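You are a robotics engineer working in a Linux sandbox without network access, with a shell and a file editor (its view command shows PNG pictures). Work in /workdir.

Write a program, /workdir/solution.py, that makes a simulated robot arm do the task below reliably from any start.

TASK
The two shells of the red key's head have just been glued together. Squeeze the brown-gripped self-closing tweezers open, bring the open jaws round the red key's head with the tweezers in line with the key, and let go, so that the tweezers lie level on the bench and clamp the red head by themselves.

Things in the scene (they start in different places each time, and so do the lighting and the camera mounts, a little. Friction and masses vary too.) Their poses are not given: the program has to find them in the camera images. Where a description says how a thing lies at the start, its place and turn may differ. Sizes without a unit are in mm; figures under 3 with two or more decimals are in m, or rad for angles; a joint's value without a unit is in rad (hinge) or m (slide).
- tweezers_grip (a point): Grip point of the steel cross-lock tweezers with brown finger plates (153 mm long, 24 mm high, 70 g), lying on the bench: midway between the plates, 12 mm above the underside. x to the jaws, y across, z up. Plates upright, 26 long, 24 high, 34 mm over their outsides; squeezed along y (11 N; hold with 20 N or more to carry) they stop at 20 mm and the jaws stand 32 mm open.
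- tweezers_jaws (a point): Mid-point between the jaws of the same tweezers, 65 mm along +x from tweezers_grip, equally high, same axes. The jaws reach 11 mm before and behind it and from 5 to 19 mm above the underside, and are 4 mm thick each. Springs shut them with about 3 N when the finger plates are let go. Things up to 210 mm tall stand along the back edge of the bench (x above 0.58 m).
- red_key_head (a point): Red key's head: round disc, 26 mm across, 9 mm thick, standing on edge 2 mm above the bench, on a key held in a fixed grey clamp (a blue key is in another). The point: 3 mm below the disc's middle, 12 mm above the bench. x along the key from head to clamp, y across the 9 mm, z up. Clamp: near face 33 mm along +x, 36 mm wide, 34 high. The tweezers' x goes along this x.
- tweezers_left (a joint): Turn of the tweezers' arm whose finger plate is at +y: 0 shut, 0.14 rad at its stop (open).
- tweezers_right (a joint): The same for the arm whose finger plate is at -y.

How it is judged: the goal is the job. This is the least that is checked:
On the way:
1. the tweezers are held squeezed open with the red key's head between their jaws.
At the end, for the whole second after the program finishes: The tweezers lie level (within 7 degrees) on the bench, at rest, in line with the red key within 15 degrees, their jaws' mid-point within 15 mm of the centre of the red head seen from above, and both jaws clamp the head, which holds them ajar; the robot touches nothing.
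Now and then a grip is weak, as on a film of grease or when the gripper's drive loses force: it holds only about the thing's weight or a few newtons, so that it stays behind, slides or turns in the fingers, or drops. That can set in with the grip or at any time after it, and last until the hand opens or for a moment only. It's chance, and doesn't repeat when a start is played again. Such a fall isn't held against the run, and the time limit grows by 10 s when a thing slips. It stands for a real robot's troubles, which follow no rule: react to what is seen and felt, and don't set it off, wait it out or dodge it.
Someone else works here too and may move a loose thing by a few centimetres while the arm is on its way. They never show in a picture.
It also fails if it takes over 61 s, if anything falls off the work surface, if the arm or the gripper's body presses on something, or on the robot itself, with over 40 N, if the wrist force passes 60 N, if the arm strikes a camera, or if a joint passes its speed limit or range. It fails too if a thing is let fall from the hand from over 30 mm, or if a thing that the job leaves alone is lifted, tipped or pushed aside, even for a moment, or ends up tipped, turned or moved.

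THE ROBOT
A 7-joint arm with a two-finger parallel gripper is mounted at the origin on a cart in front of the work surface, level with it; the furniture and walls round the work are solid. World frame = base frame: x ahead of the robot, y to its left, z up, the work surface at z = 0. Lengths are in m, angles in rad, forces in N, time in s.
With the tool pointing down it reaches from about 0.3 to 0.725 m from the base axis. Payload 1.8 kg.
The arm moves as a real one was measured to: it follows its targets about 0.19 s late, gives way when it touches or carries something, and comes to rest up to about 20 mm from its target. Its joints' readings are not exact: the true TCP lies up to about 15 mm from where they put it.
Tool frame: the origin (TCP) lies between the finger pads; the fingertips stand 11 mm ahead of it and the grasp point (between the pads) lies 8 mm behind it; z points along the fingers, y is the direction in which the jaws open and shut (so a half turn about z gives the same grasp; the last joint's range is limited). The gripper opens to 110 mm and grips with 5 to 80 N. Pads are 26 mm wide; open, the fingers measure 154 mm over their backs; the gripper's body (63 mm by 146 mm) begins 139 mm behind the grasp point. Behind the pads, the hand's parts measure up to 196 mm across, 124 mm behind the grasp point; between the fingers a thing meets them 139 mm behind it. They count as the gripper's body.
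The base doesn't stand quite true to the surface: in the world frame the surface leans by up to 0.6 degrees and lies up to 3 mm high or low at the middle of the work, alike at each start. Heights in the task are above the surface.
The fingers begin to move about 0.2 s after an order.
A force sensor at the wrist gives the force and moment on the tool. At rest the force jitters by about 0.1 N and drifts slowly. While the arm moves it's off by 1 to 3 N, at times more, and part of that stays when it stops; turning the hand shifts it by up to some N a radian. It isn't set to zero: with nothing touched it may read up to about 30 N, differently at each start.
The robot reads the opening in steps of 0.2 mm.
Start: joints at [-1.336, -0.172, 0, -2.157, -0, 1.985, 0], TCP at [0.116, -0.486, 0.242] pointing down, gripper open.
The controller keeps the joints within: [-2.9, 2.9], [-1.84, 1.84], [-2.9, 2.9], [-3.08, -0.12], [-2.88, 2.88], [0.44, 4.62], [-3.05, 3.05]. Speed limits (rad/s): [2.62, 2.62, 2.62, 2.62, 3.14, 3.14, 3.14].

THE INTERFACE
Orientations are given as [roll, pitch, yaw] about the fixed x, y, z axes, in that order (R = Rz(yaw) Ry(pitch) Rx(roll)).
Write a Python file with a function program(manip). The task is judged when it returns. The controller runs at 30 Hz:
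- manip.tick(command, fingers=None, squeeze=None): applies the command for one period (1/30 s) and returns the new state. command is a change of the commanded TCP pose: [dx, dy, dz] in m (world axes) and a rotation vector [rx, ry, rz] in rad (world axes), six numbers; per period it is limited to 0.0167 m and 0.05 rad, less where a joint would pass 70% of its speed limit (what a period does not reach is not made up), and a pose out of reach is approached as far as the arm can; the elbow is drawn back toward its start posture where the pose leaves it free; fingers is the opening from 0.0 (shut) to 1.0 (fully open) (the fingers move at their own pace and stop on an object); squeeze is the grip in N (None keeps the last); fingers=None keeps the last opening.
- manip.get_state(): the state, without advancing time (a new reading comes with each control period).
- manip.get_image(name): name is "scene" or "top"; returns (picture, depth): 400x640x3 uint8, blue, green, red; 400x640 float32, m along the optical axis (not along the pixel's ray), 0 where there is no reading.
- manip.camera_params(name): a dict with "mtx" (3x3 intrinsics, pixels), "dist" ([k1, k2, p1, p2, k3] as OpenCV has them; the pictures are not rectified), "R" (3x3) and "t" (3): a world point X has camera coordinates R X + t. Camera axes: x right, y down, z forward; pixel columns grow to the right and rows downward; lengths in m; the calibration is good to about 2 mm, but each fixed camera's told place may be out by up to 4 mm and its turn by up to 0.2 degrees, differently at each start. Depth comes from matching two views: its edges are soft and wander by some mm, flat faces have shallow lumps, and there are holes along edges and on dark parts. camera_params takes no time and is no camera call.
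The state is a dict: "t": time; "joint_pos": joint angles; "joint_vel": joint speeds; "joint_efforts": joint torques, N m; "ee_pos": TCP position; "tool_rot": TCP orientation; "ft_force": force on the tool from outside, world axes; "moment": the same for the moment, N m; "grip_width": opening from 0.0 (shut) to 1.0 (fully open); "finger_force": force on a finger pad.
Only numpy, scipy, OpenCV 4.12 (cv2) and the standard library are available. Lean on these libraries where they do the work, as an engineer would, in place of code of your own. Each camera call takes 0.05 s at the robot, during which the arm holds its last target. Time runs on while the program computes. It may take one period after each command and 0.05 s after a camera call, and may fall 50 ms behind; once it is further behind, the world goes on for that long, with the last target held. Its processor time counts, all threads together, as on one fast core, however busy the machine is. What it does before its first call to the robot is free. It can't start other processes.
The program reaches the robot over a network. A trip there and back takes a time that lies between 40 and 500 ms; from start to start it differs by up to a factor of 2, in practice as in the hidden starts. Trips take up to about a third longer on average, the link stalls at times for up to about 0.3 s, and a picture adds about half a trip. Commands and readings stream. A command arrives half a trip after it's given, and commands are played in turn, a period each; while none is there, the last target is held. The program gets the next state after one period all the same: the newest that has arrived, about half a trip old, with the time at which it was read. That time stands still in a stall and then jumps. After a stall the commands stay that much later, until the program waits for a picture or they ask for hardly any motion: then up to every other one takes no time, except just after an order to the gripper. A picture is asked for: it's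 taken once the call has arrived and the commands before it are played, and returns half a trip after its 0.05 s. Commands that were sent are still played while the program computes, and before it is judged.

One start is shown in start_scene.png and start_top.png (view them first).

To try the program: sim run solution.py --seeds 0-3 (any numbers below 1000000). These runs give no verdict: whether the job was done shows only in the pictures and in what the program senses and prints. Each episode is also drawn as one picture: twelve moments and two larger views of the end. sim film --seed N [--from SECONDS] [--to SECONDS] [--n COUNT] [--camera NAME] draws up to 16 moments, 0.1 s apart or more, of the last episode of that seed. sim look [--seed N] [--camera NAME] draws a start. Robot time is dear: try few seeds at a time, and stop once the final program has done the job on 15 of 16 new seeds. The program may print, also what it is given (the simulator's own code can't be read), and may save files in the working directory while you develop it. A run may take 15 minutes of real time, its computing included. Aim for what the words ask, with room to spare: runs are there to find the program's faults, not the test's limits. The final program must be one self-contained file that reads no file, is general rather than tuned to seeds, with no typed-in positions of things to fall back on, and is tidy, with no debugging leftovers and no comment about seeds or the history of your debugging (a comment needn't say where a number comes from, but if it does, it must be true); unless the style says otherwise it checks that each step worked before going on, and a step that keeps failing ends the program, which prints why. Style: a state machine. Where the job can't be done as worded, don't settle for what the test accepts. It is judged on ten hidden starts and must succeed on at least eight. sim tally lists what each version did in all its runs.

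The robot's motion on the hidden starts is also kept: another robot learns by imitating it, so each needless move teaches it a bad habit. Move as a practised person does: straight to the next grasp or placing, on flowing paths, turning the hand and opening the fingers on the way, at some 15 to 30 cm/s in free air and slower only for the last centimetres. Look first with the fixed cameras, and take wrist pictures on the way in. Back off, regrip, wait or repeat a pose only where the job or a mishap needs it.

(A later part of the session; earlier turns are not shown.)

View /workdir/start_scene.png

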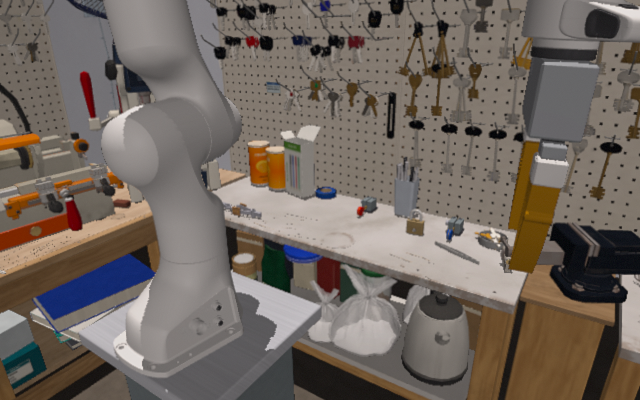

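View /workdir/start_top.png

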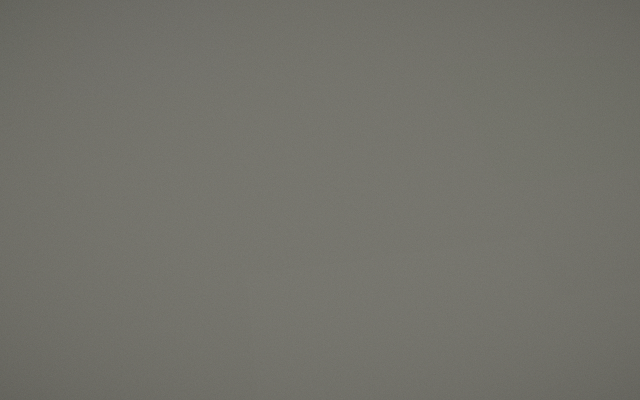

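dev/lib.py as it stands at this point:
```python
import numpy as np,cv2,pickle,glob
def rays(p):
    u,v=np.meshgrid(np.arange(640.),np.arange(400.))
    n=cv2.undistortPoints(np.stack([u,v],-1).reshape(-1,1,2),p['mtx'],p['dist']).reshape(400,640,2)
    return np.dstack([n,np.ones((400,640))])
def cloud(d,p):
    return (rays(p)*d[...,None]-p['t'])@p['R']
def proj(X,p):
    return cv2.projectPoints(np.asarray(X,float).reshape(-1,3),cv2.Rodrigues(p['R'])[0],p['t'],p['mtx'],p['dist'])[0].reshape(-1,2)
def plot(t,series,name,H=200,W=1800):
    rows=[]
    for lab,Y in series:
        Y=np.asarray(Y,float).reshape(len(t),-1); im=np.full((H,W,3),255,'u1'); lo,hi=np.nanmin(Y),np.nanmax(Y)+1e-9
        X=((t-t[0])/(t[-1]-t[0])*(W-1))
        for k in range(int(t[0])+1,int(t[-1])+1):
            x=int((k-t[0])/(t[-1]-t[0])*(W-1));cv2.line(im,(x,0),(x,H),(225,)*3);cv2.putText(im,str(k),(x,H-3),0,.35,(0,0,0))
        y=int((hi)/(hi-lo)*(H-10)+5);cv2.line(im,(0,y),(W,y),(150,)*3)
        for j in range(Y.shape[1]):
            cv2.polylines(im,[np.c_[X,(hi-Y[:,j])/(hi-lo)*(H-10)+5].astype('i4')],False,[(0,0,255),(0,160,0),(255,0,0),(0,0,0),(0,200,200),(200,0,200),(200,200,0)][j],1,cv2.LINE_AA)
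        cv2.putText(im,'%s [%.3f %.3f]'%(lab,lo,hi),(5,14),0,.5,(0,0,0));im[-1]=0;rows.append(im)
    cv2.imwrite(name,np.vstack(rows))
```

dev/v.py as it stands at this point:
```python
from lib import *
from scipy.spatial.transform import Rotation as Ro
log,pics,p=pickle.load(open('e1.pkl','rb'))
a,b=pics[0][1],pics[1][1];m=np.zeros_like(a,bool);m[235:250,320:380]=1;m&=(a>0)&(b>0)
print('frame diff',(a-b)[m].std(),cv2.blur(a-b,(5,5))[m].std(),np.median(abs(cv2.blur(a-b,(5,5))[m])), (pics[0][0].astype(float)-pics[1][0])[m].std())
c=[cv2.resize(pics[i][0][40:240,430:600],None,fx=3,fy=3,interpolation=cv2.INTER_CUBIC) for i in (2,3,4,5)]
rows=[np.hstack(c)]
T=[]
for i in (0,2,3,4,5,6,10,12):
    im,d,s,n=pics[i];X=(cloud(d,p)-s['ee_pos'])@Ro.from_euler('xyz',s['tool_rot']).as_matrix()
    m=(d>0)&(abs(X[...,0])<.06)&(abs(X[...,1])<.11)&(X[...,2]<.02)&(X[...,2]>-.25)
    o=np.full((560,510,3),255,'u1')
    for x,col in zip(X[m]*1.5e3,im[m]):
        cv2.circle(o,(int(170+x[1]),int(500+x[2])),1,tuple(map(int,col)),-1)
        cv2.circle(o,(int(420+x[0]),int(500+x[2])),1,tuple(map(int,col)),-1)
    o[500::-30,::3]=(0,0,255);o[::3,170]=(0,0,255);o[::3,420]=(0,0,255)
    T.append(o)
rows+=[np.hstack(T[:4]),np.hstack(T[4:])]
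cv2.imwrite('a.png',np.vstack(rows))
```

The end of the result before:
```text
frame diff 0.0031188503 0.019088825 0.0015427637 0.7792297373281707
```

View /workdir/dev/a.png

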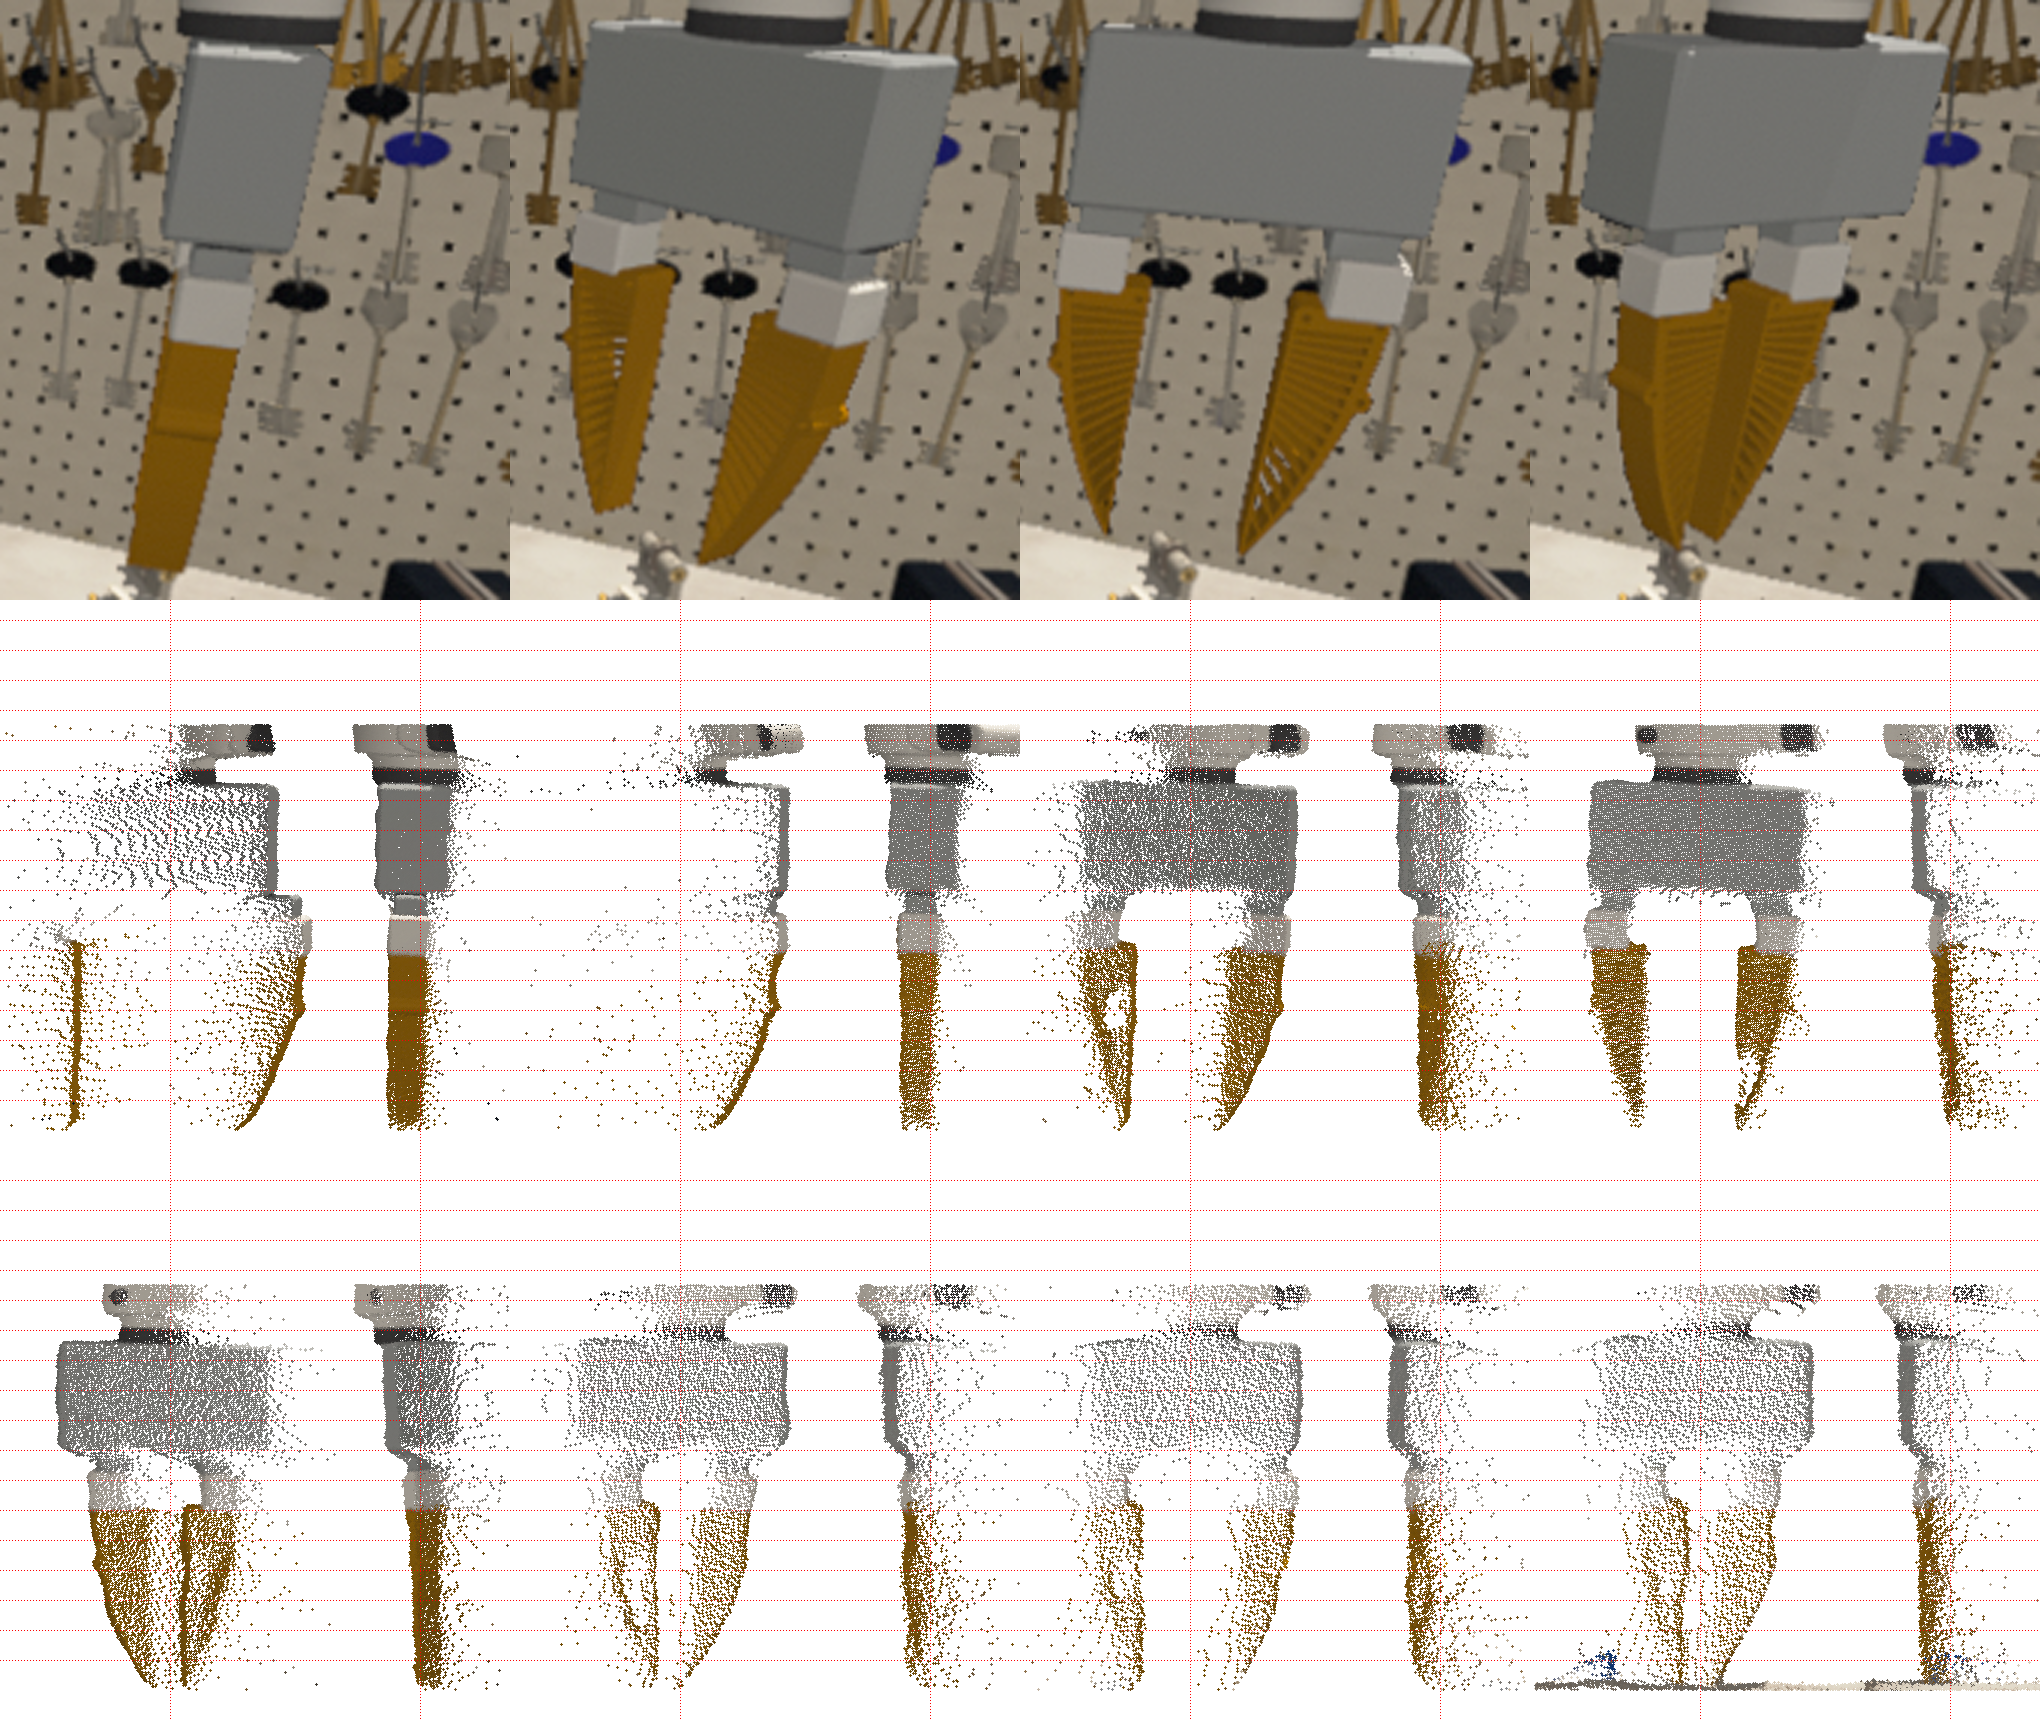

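```bash
cd /workdir/dev; cat > hf.py <<'E'
from lib import *
from scipy.spatial.transform import Rotation as Ro
from scipy.spatial import ConvexHull
from scipy.optimize import least_squares
np.set_printoptions(precision=2,suppress=True,linewidth=200)
log,pics,p=pickle.load(open('e1.pkl','rb'))
RY=rays(p);f=p['mtx'][0,0];cam=-p['R'].T@p['t']
def sd(V,xy):
    c=V@p['R'].T+p['t'];q=c[:,:2]/c[:,2:]*f
    h=q[cv2.convexHull(q.astype('f4'),returnPoints=False)[:,0]];e=np.roll(h,-1,0)-h
    n=np.c_[e[:,1],-e[:,0]];n/=np.linalg.norm(n,axis=1)[:,None]+1e-12
    return (xy@n.T-(n*h).sum(1)).max(1)
def entry(V,dirs):
    E=ConvexHull(V).equations;o=E[:,:3]@cam+E[:,3];E=E[o>0];o=o[o>0]
    den=dirs@E[:,:3].T
    return np.where(den<-1e-6,-o/np.minimum(den,-1e-6),0).max(1)
def solids(S,w):
    y0,y1,y2,y3,zt,h0,h1,bx,by,bz0,bz1,g=S
    pr=[(0,11),(y0,11),(y1,-18),(y2,-55),(y3,zt),(0,zt)]
    F=[np.array([[sx*(h0+(h1-h0)*(11-z)/120),s*(w/2+g+y),z] for y,z in pr for sx in(-1,1)])/1e3 for s in(-1,1)]
    B=np.array([[a*bx,b*by,z] for a in(-1,1) for b in(-1,1) for z in(bz0,bz1)])/1e3
    return F+[B]
S0=np.array([2,17,30,38,-107,11,13,25,72,-147,-217,0.])
D=[]
for i in (0,2,3,4,5,6,10,11,12,13):
    im,d,s,n=pics[i];R=Ro.from_euler('xyz',s['tool_rot']).as_matrix();w=s['grip_width']*110
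    D.append(dict(i=i,im=im,d=d,R=R,P=s['ee_pos'],w=w,q=s['joint_pos']))
def place(o,S,x): 
    R=Ro.from_rotvec(x[3:]/1e3).as_matrix()@o['R'];return [V@R.T+o['P']+x[:3]/1e3 for V in solids(S,o['w'])]
def prep(o,S,x,band):
    xy=RY[...,:2].reshape(-1,2)*f;V=place(o,S,x);s=[sd(v,xy) for v in V];sf=np.minimum(s[0],s[1])
    im=o['im'].reshape(-1,3).astype(float);c=im[:,2]*.8-im[:,0];cf=np.median(c[sf<-1])
    a=np.clip(c/cf*1.3-.15,0,1)
    m=abs(sf)<band;o['xy']=xy[m];o['a']=a[m]
    d=o['d'].ravel();o['dd']=[]
    for k in range(3):
        m=(s[k]<-2.5)&(d>0)
        if k<2: m&=(s[1-k]>2)|(np.linalg.norm(V[k].mean(0)-cam)<np.linalg.norm(V[1-k].mean(0)-cam)); m&=a>.8
        ix=np.flatnonzero(m);ix=ix[::max(1,len(ix)//150)];o['dd'].append((RY.reshape(-1,3)[ix]@p['R'],d[ix]))
def res(o,S,x):
    V=place(o,S,x);s=np.minimum(sd(V[0],o['xy']),sd(V[1],o['xy']))
    r=[(np.clip(.5-s/2,0,1)-o['a'])/.25]+[(entry(v,a)-b)/.008 for v,(a,b) in zip(V,o['dd'])]+[x[3:]/10]
    return np.concatenate(r)
X=np.zeros((len(D),6));S=S0.copy()
for it in range(3):
    for k,o in enumerate(D):
        for b in (7,3):
            prep(o,S,X[k],b);X[k]=least_squares(lambda x:res(o,S,x),X[k],loss='soft_l1',diff_step=None,max_nfev=15).x
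    from scipy.linalg import block_diag
    def allr(v): return np.concatenate([res(o,v[:12],v[12+6*k:18+6*k]) for k,o in enumerate(D)]+[(v[:12]-S0)/3])
    sp=np.vstack([np.hstack([np.ones((sum(len(res(o,S,X[k])) for k,o in enumerate(D)),12)),block_diag(*[np.ones((len(res(o,S,X[k])),6)) for k,o in enumerate(D)])]),np.eye(12,12+X.size)])
    v=least_squares(allr,np.r_[S,X.ravel()],jac_sparsity=sp,loss='soft_l1',max_nfev=12).x;S=v[:12];X=v[12:].reshape(-1,6);print(S)
for o,x in zip(D,X):
    a=np.arctan2(o['P'][1],o['P'][0]);Rz=Ro.from_rotvec([0,0,-a]).as_matrix()
    print(o['i'],o['P'],x,'armframe',Rz@x[:3],Rz@x[3:],o['q'])
E
time python3 hf.py
```

```bash
cd /workdir; mkdir -p dev/looks; for s in $(seq 20 67); do f=$(sim look --seed $s | awk '{print $2}'); mv $f dev/looks/$s.png; done; python3 -c "
import cv2,numpy as np
c=[cv2.resize(cv2.imread('dev/looks/%d.png'%i)[170:270,200:500],None,fx=1.6,fy=1.6,interpolation=cv2.INTER_CUBIC) for i in range(20,68)]
cv2.imwrite('dev/b.png',np.vstack([np.hstack(c[i:i+4]) for i in range(0,48,4)]))"
```

View /workdir/dev/b.png

```text
[   1.63   17.54   31.84   40.2  -101.87   12.25   11.44   24.04   72.65 -147.   -221.03    0.06]
[   1.75   17.77   31.87   40.11 -101.04   11.88   11.63   23.88   73.62 -147.   -226.04    0.04]
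[   1.89   17.89   31.91   40.11 -100.87   11.73   11.76   24.06   73.73 -147.   -228.13    0.03]
0 [ 0.12 -0.49  0.24] [ 10.31   9.39 -13.59  40.37 -74.57 -26.73] armframe [ -6.73  12.21 -13.59] [ 81.92  21.91 -26.73] [-1.34 -0.17  0.   -2.16 -0.    1.99  0.  ]
2 [ 0.2  -0.41  0.25] [ -5.9    7.57 -14.23  10.78 141.21 -25.13] armframe [ -9.4   -1.95 -14.23] [-121.93   72.05  -25.13] [-1.21 -0.32  0.1  -2.3   0.02  1.98  0.19]
3 [ 0.21 -0.4   0.25] [  4.9    9.53  -8.06  35.41  -9.67 -33.88] armframe [-6.27  8.7  -8.06] [ 24.7   27.15 -33.88] [-1.07 -0.32 -0.03 -2.3   0.    1.98 -0.69]
4 [ 0.21 -0.4   0.25] [  5.99   9.28  -8.35  30.17  -7.96 -69.9 ] armframe [-5.54  9.55 -8.35] [ 20.81  23.25 -69.9 ] [-1.02 -0.32 -0.08 -2.3  -0.01  1.98 -1.38]
5 [ 0.21 -0.4   0.25] [  2.76   8.61  -7.26  27.21  -4.17 -27.5 ] armframe [-6.41  6.37 -7.26] [ 16.1   22.32 -27.5 ] [-1.   -0.32 -0.1  -2.3  -0.02  1.98 -2.07]
6 [ 0.41 -0.1   0.15] [  0.74   9.73  -7.25  36.45  -8.61 -23.47] armframe [-1.51  9.64 -7.25] [ 37.45  -0.01 -23.47] [-0.59 -0.31  0.35 -2.53  0.14  2.22 -0.35]
10 [ 0.4  -0.    0.06] [ -4.44   5.9   -6.24  23.55   5.48 -30.1 ] armframe [-4.45  5.9  -6.24] [ 23.55   5.49 -30.1 ] [ 0.16 -0.18 -0.16 -2.69 -0.05  2.49  0.07]
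11 [ 0.4  -0.    0.04] [ -5.49   5.07  -6.48  16.71  11.17 -90.08] armframe [-5.5   5.06 -6.48] [ 16.67  11.22 -90.08] [ 0.02 -0.13 -0.02 -2.72 -0.02  2.57  0.04]
12 [ 0.4  -0.    0.02] [ -5.03   4.87  -6.92  18.1    5.74 -89.37] armframe [-5.05  4.86 -6.92] [ 18.08   5.8  -89.37] [ 0.02 -0.08 -0.02 -2.72 -0.02  2.63  0.04]
13 [ 0.4  -0.    0.06] [ -4.18   6.06  -7.17  28.04   5.69 -87.88] armframe [-4.2   6.05 -7.17] [ 28.02   5.78 -87.88] [ 0.02 -0.18 -0.02 -2.71 -0.02  2.54  0.04]

real	0m15.868s
user	0m55.169s
sys	0m0.387s
```

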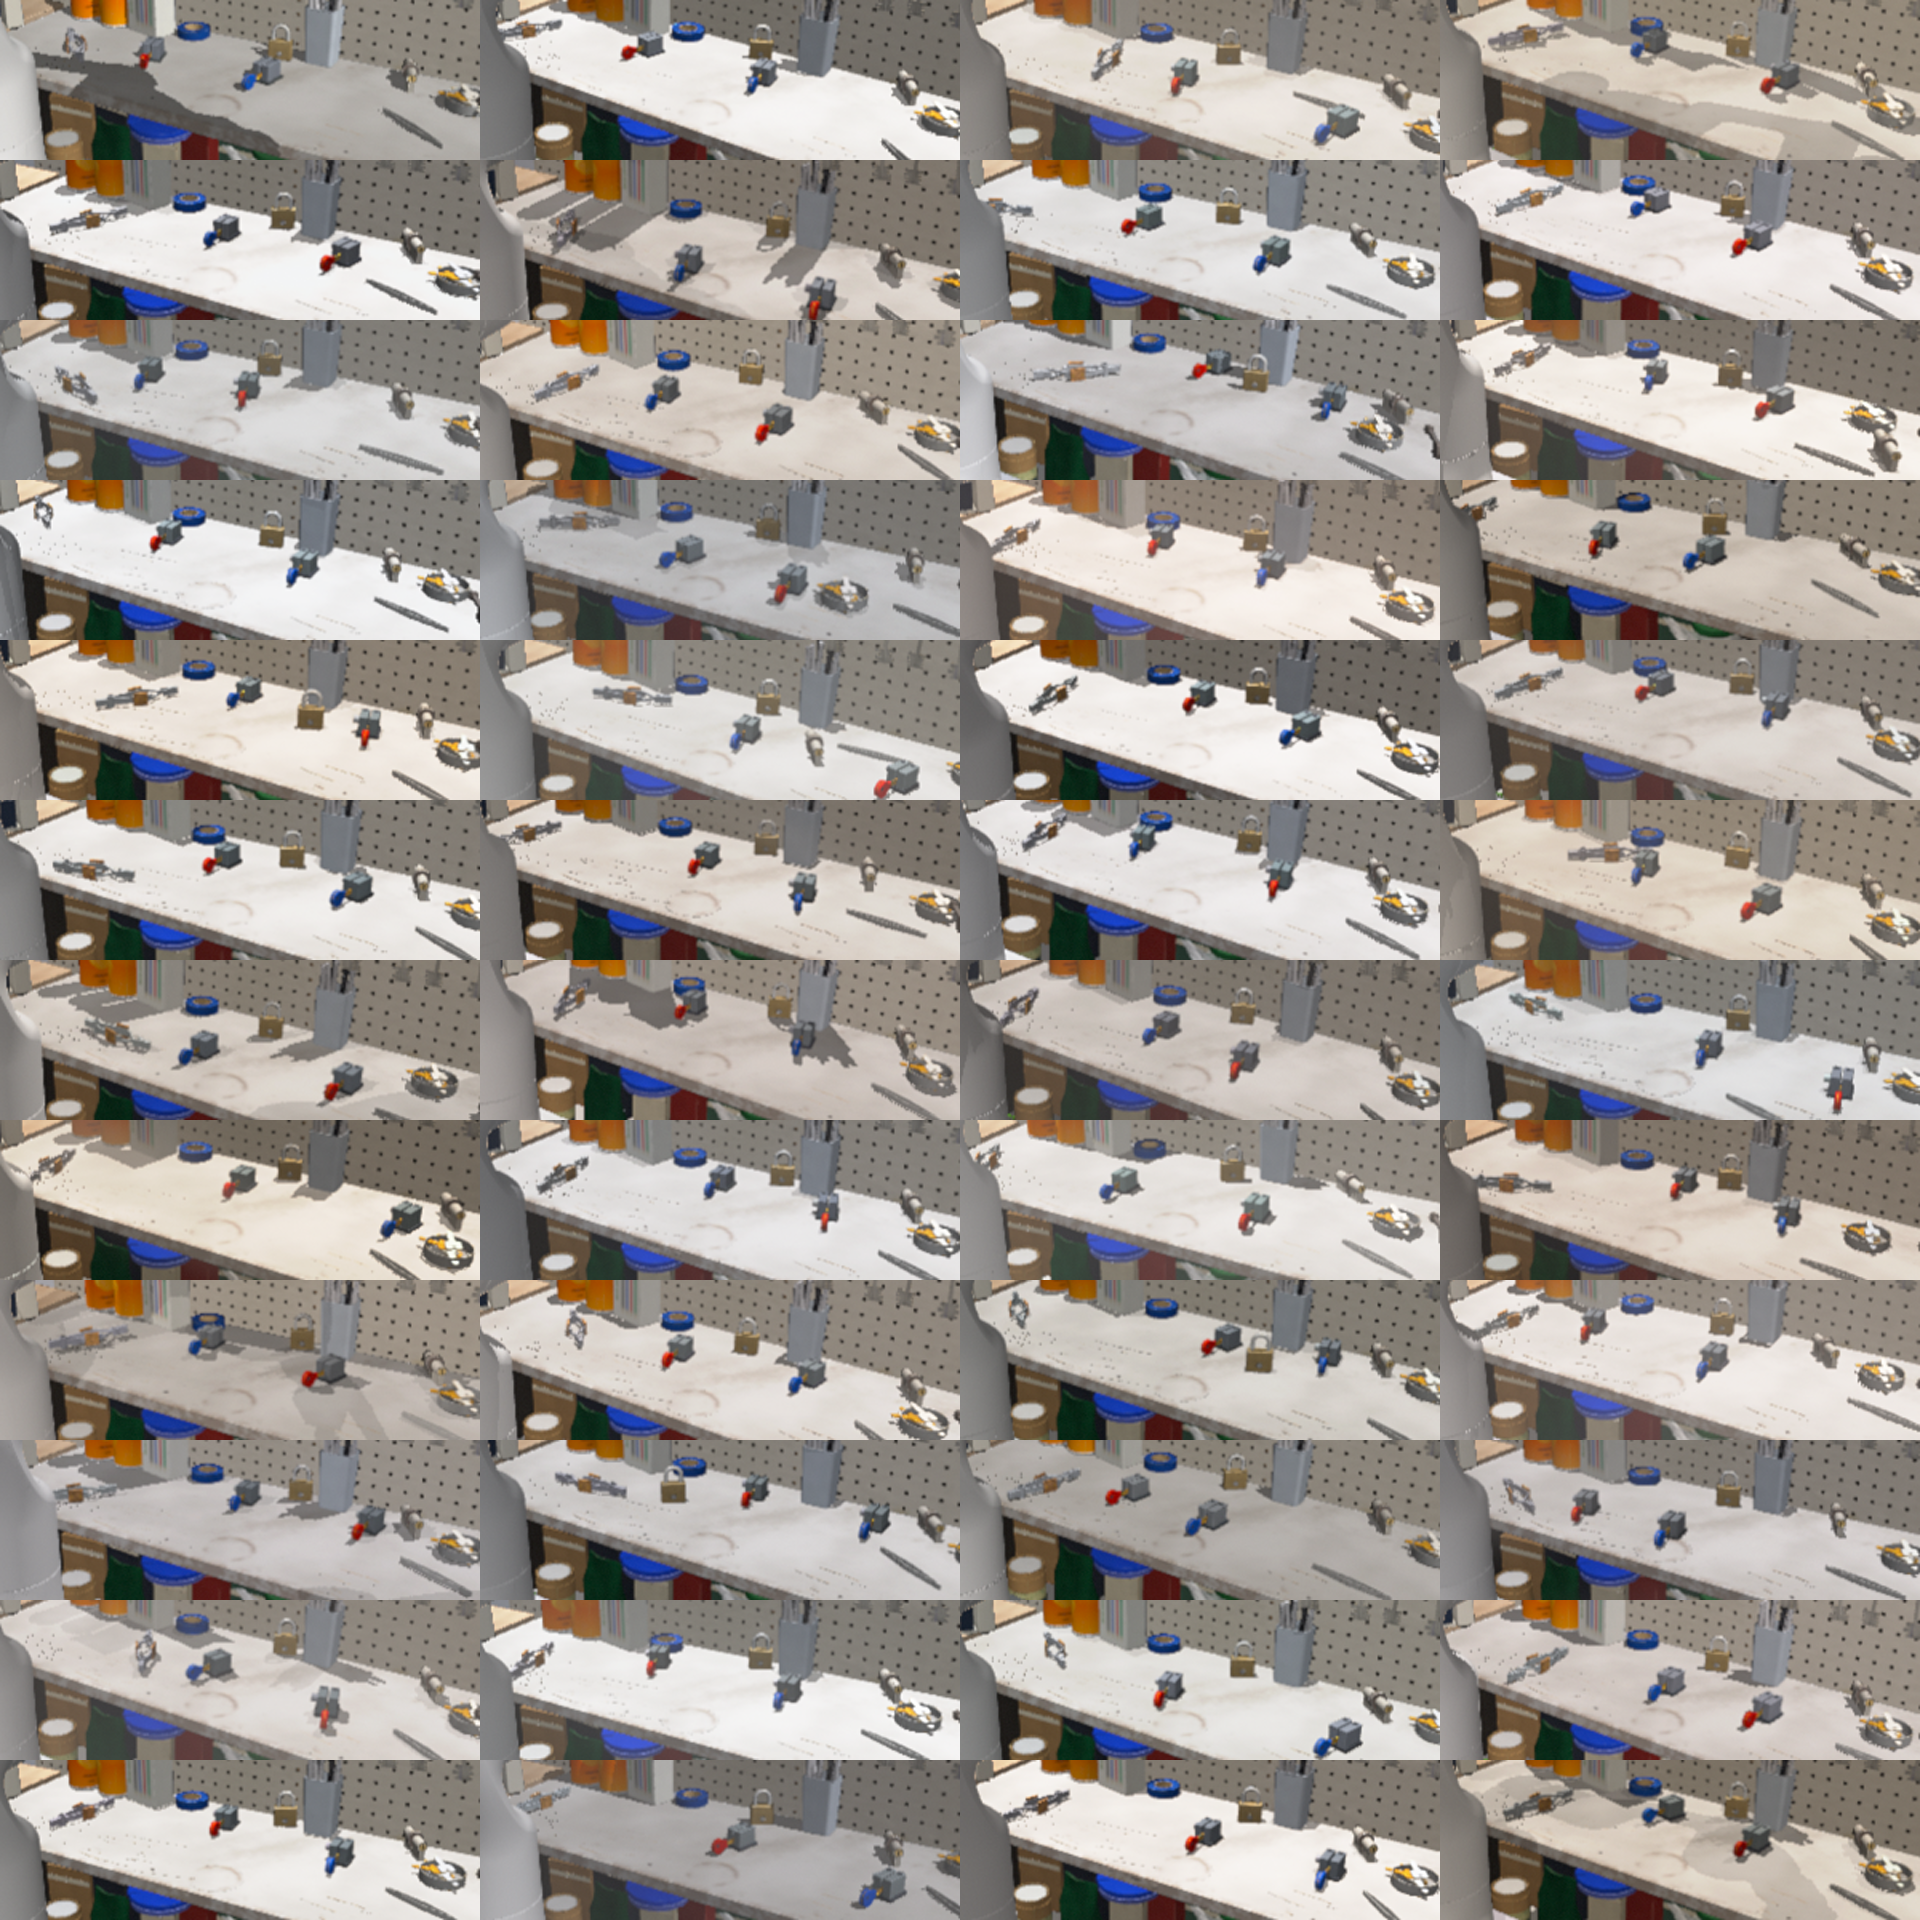

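```bash
cd /workdir/dev; cat > v.py <<'E'
from lib import *
log,pics,p=pickle.load(open('e1.pkl','rb'))
T=[]
for i in (0,13):
    im,d=pics[i][:2];T.append(cv2.resize(im[185:225,240:290],None,fx=16,fy=16,interpolation=cv2.INTER_NEAREST))
cv2.imwrite('a.png',np.hstack(T))
X=cloud(d,p);h=X[...,2]-(.005*(X[...,0]-.47)-.0108*X[...,1]+.00186)
m=np.zeros_like(d,bool);m[192:218,248:280]=1;m&=(h>.008)&(X[...,0]<.56)&(d>0)
P=X[m];print(P.mean(0),np.linalg.svd(P[:,:2]-P[:,:2].mean(0))[2])
b=m&(im[...,2].astype(int)-im[...,0]>45);print(X[b].round(3),np.argwhere(b))
E
python3 v.py
```

View /workdir/dev/a.png

```text
[0.46137856 0.23506583 0.01229568] [[-0.49324309 -0.86989152]
 [ 0.86989152 -0.49324309]]
[[0.475 0.276 0.014]
 [0.494 0.25  0.013]
 [0.497 0.249 0.013]
 [0.47  0.275 0.013]
 [0.466 0.268 0.015]
 [0.471 0.269 0.014]
 [0.475 0.268 0.013]
 [0.485 0.243 0.015]
 [0.482 0.236 0.018]
 [0.491 0.24  0.013]
 [0.457 0.26  0.017]
 [0.458 0.257 0.018]
 [0.465 0.26  0.015]
 [0.47  0.26  0.013]
 [0.475 0.231 0.018]
 [0.482 0.233 0.015]
 [0.451 0.255 0.018]
 [0.45  0.251 0.019]
 [0.453 0.249 0.018]
 [0.459 0.251 0.016]
 [0.467 0.254 0.012]
 [0.478 0.23  0.014]
 [0.45  0.254 0.015]
 [0.448 0.249 0.017]
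 [0.447 0.244 0.018]
 [0.452 0.245 0.017]
 [0.457 0.246 0.015]
 [0.45  0.254 0.012]
 [0.45  0.251 0.013]
 [0.447 0.244 0.016]
 [0.449 0.242 0.015]
 [0.45  0.239 0.016]
 [0.45  0.255 0.009]
 [0.445 0.246 0.013]
 [0.446 0.244 0.013]
 [0.447 0.241 0.013]
 [0.447 0.237 0.014]
 [0.447 0.252 0.007]
 [0.443 0.245 0.01 ]
 [0.445 0.243 0.01 ]
 [0.445 0.24  0.011]
 [0.446 0.237 0.011]
 [0.447 0.237 0.008]] [[198 256]
 [198 267]
 [198 268]
 [199 255]
 [199 256]
 [199 257]
 [199 258]
 [199 267]
 [199 268]
 [199 269]
 [200 256]
 [200 257]
 [200 258]
 [200 259]
 [200 268]
 [200 269]
 [201 256]
 [201 257]
 [201 258]
 [201 259]
 [201 260]
 [201 269]
 [202 256]
 [202 257]
 [202 258]
 [202 259]
 [202 260]
 [203 256]
 [203 257]
 [203 258]
 [203 259]
 [203 260]
 [204 256]
 [204 257]
 [204 258]
 [204 259]
 [204 260]
 [205 256]
 [205 257]
 [205 258]
 [205 259]
 [205 260]
 [206 260]]
```

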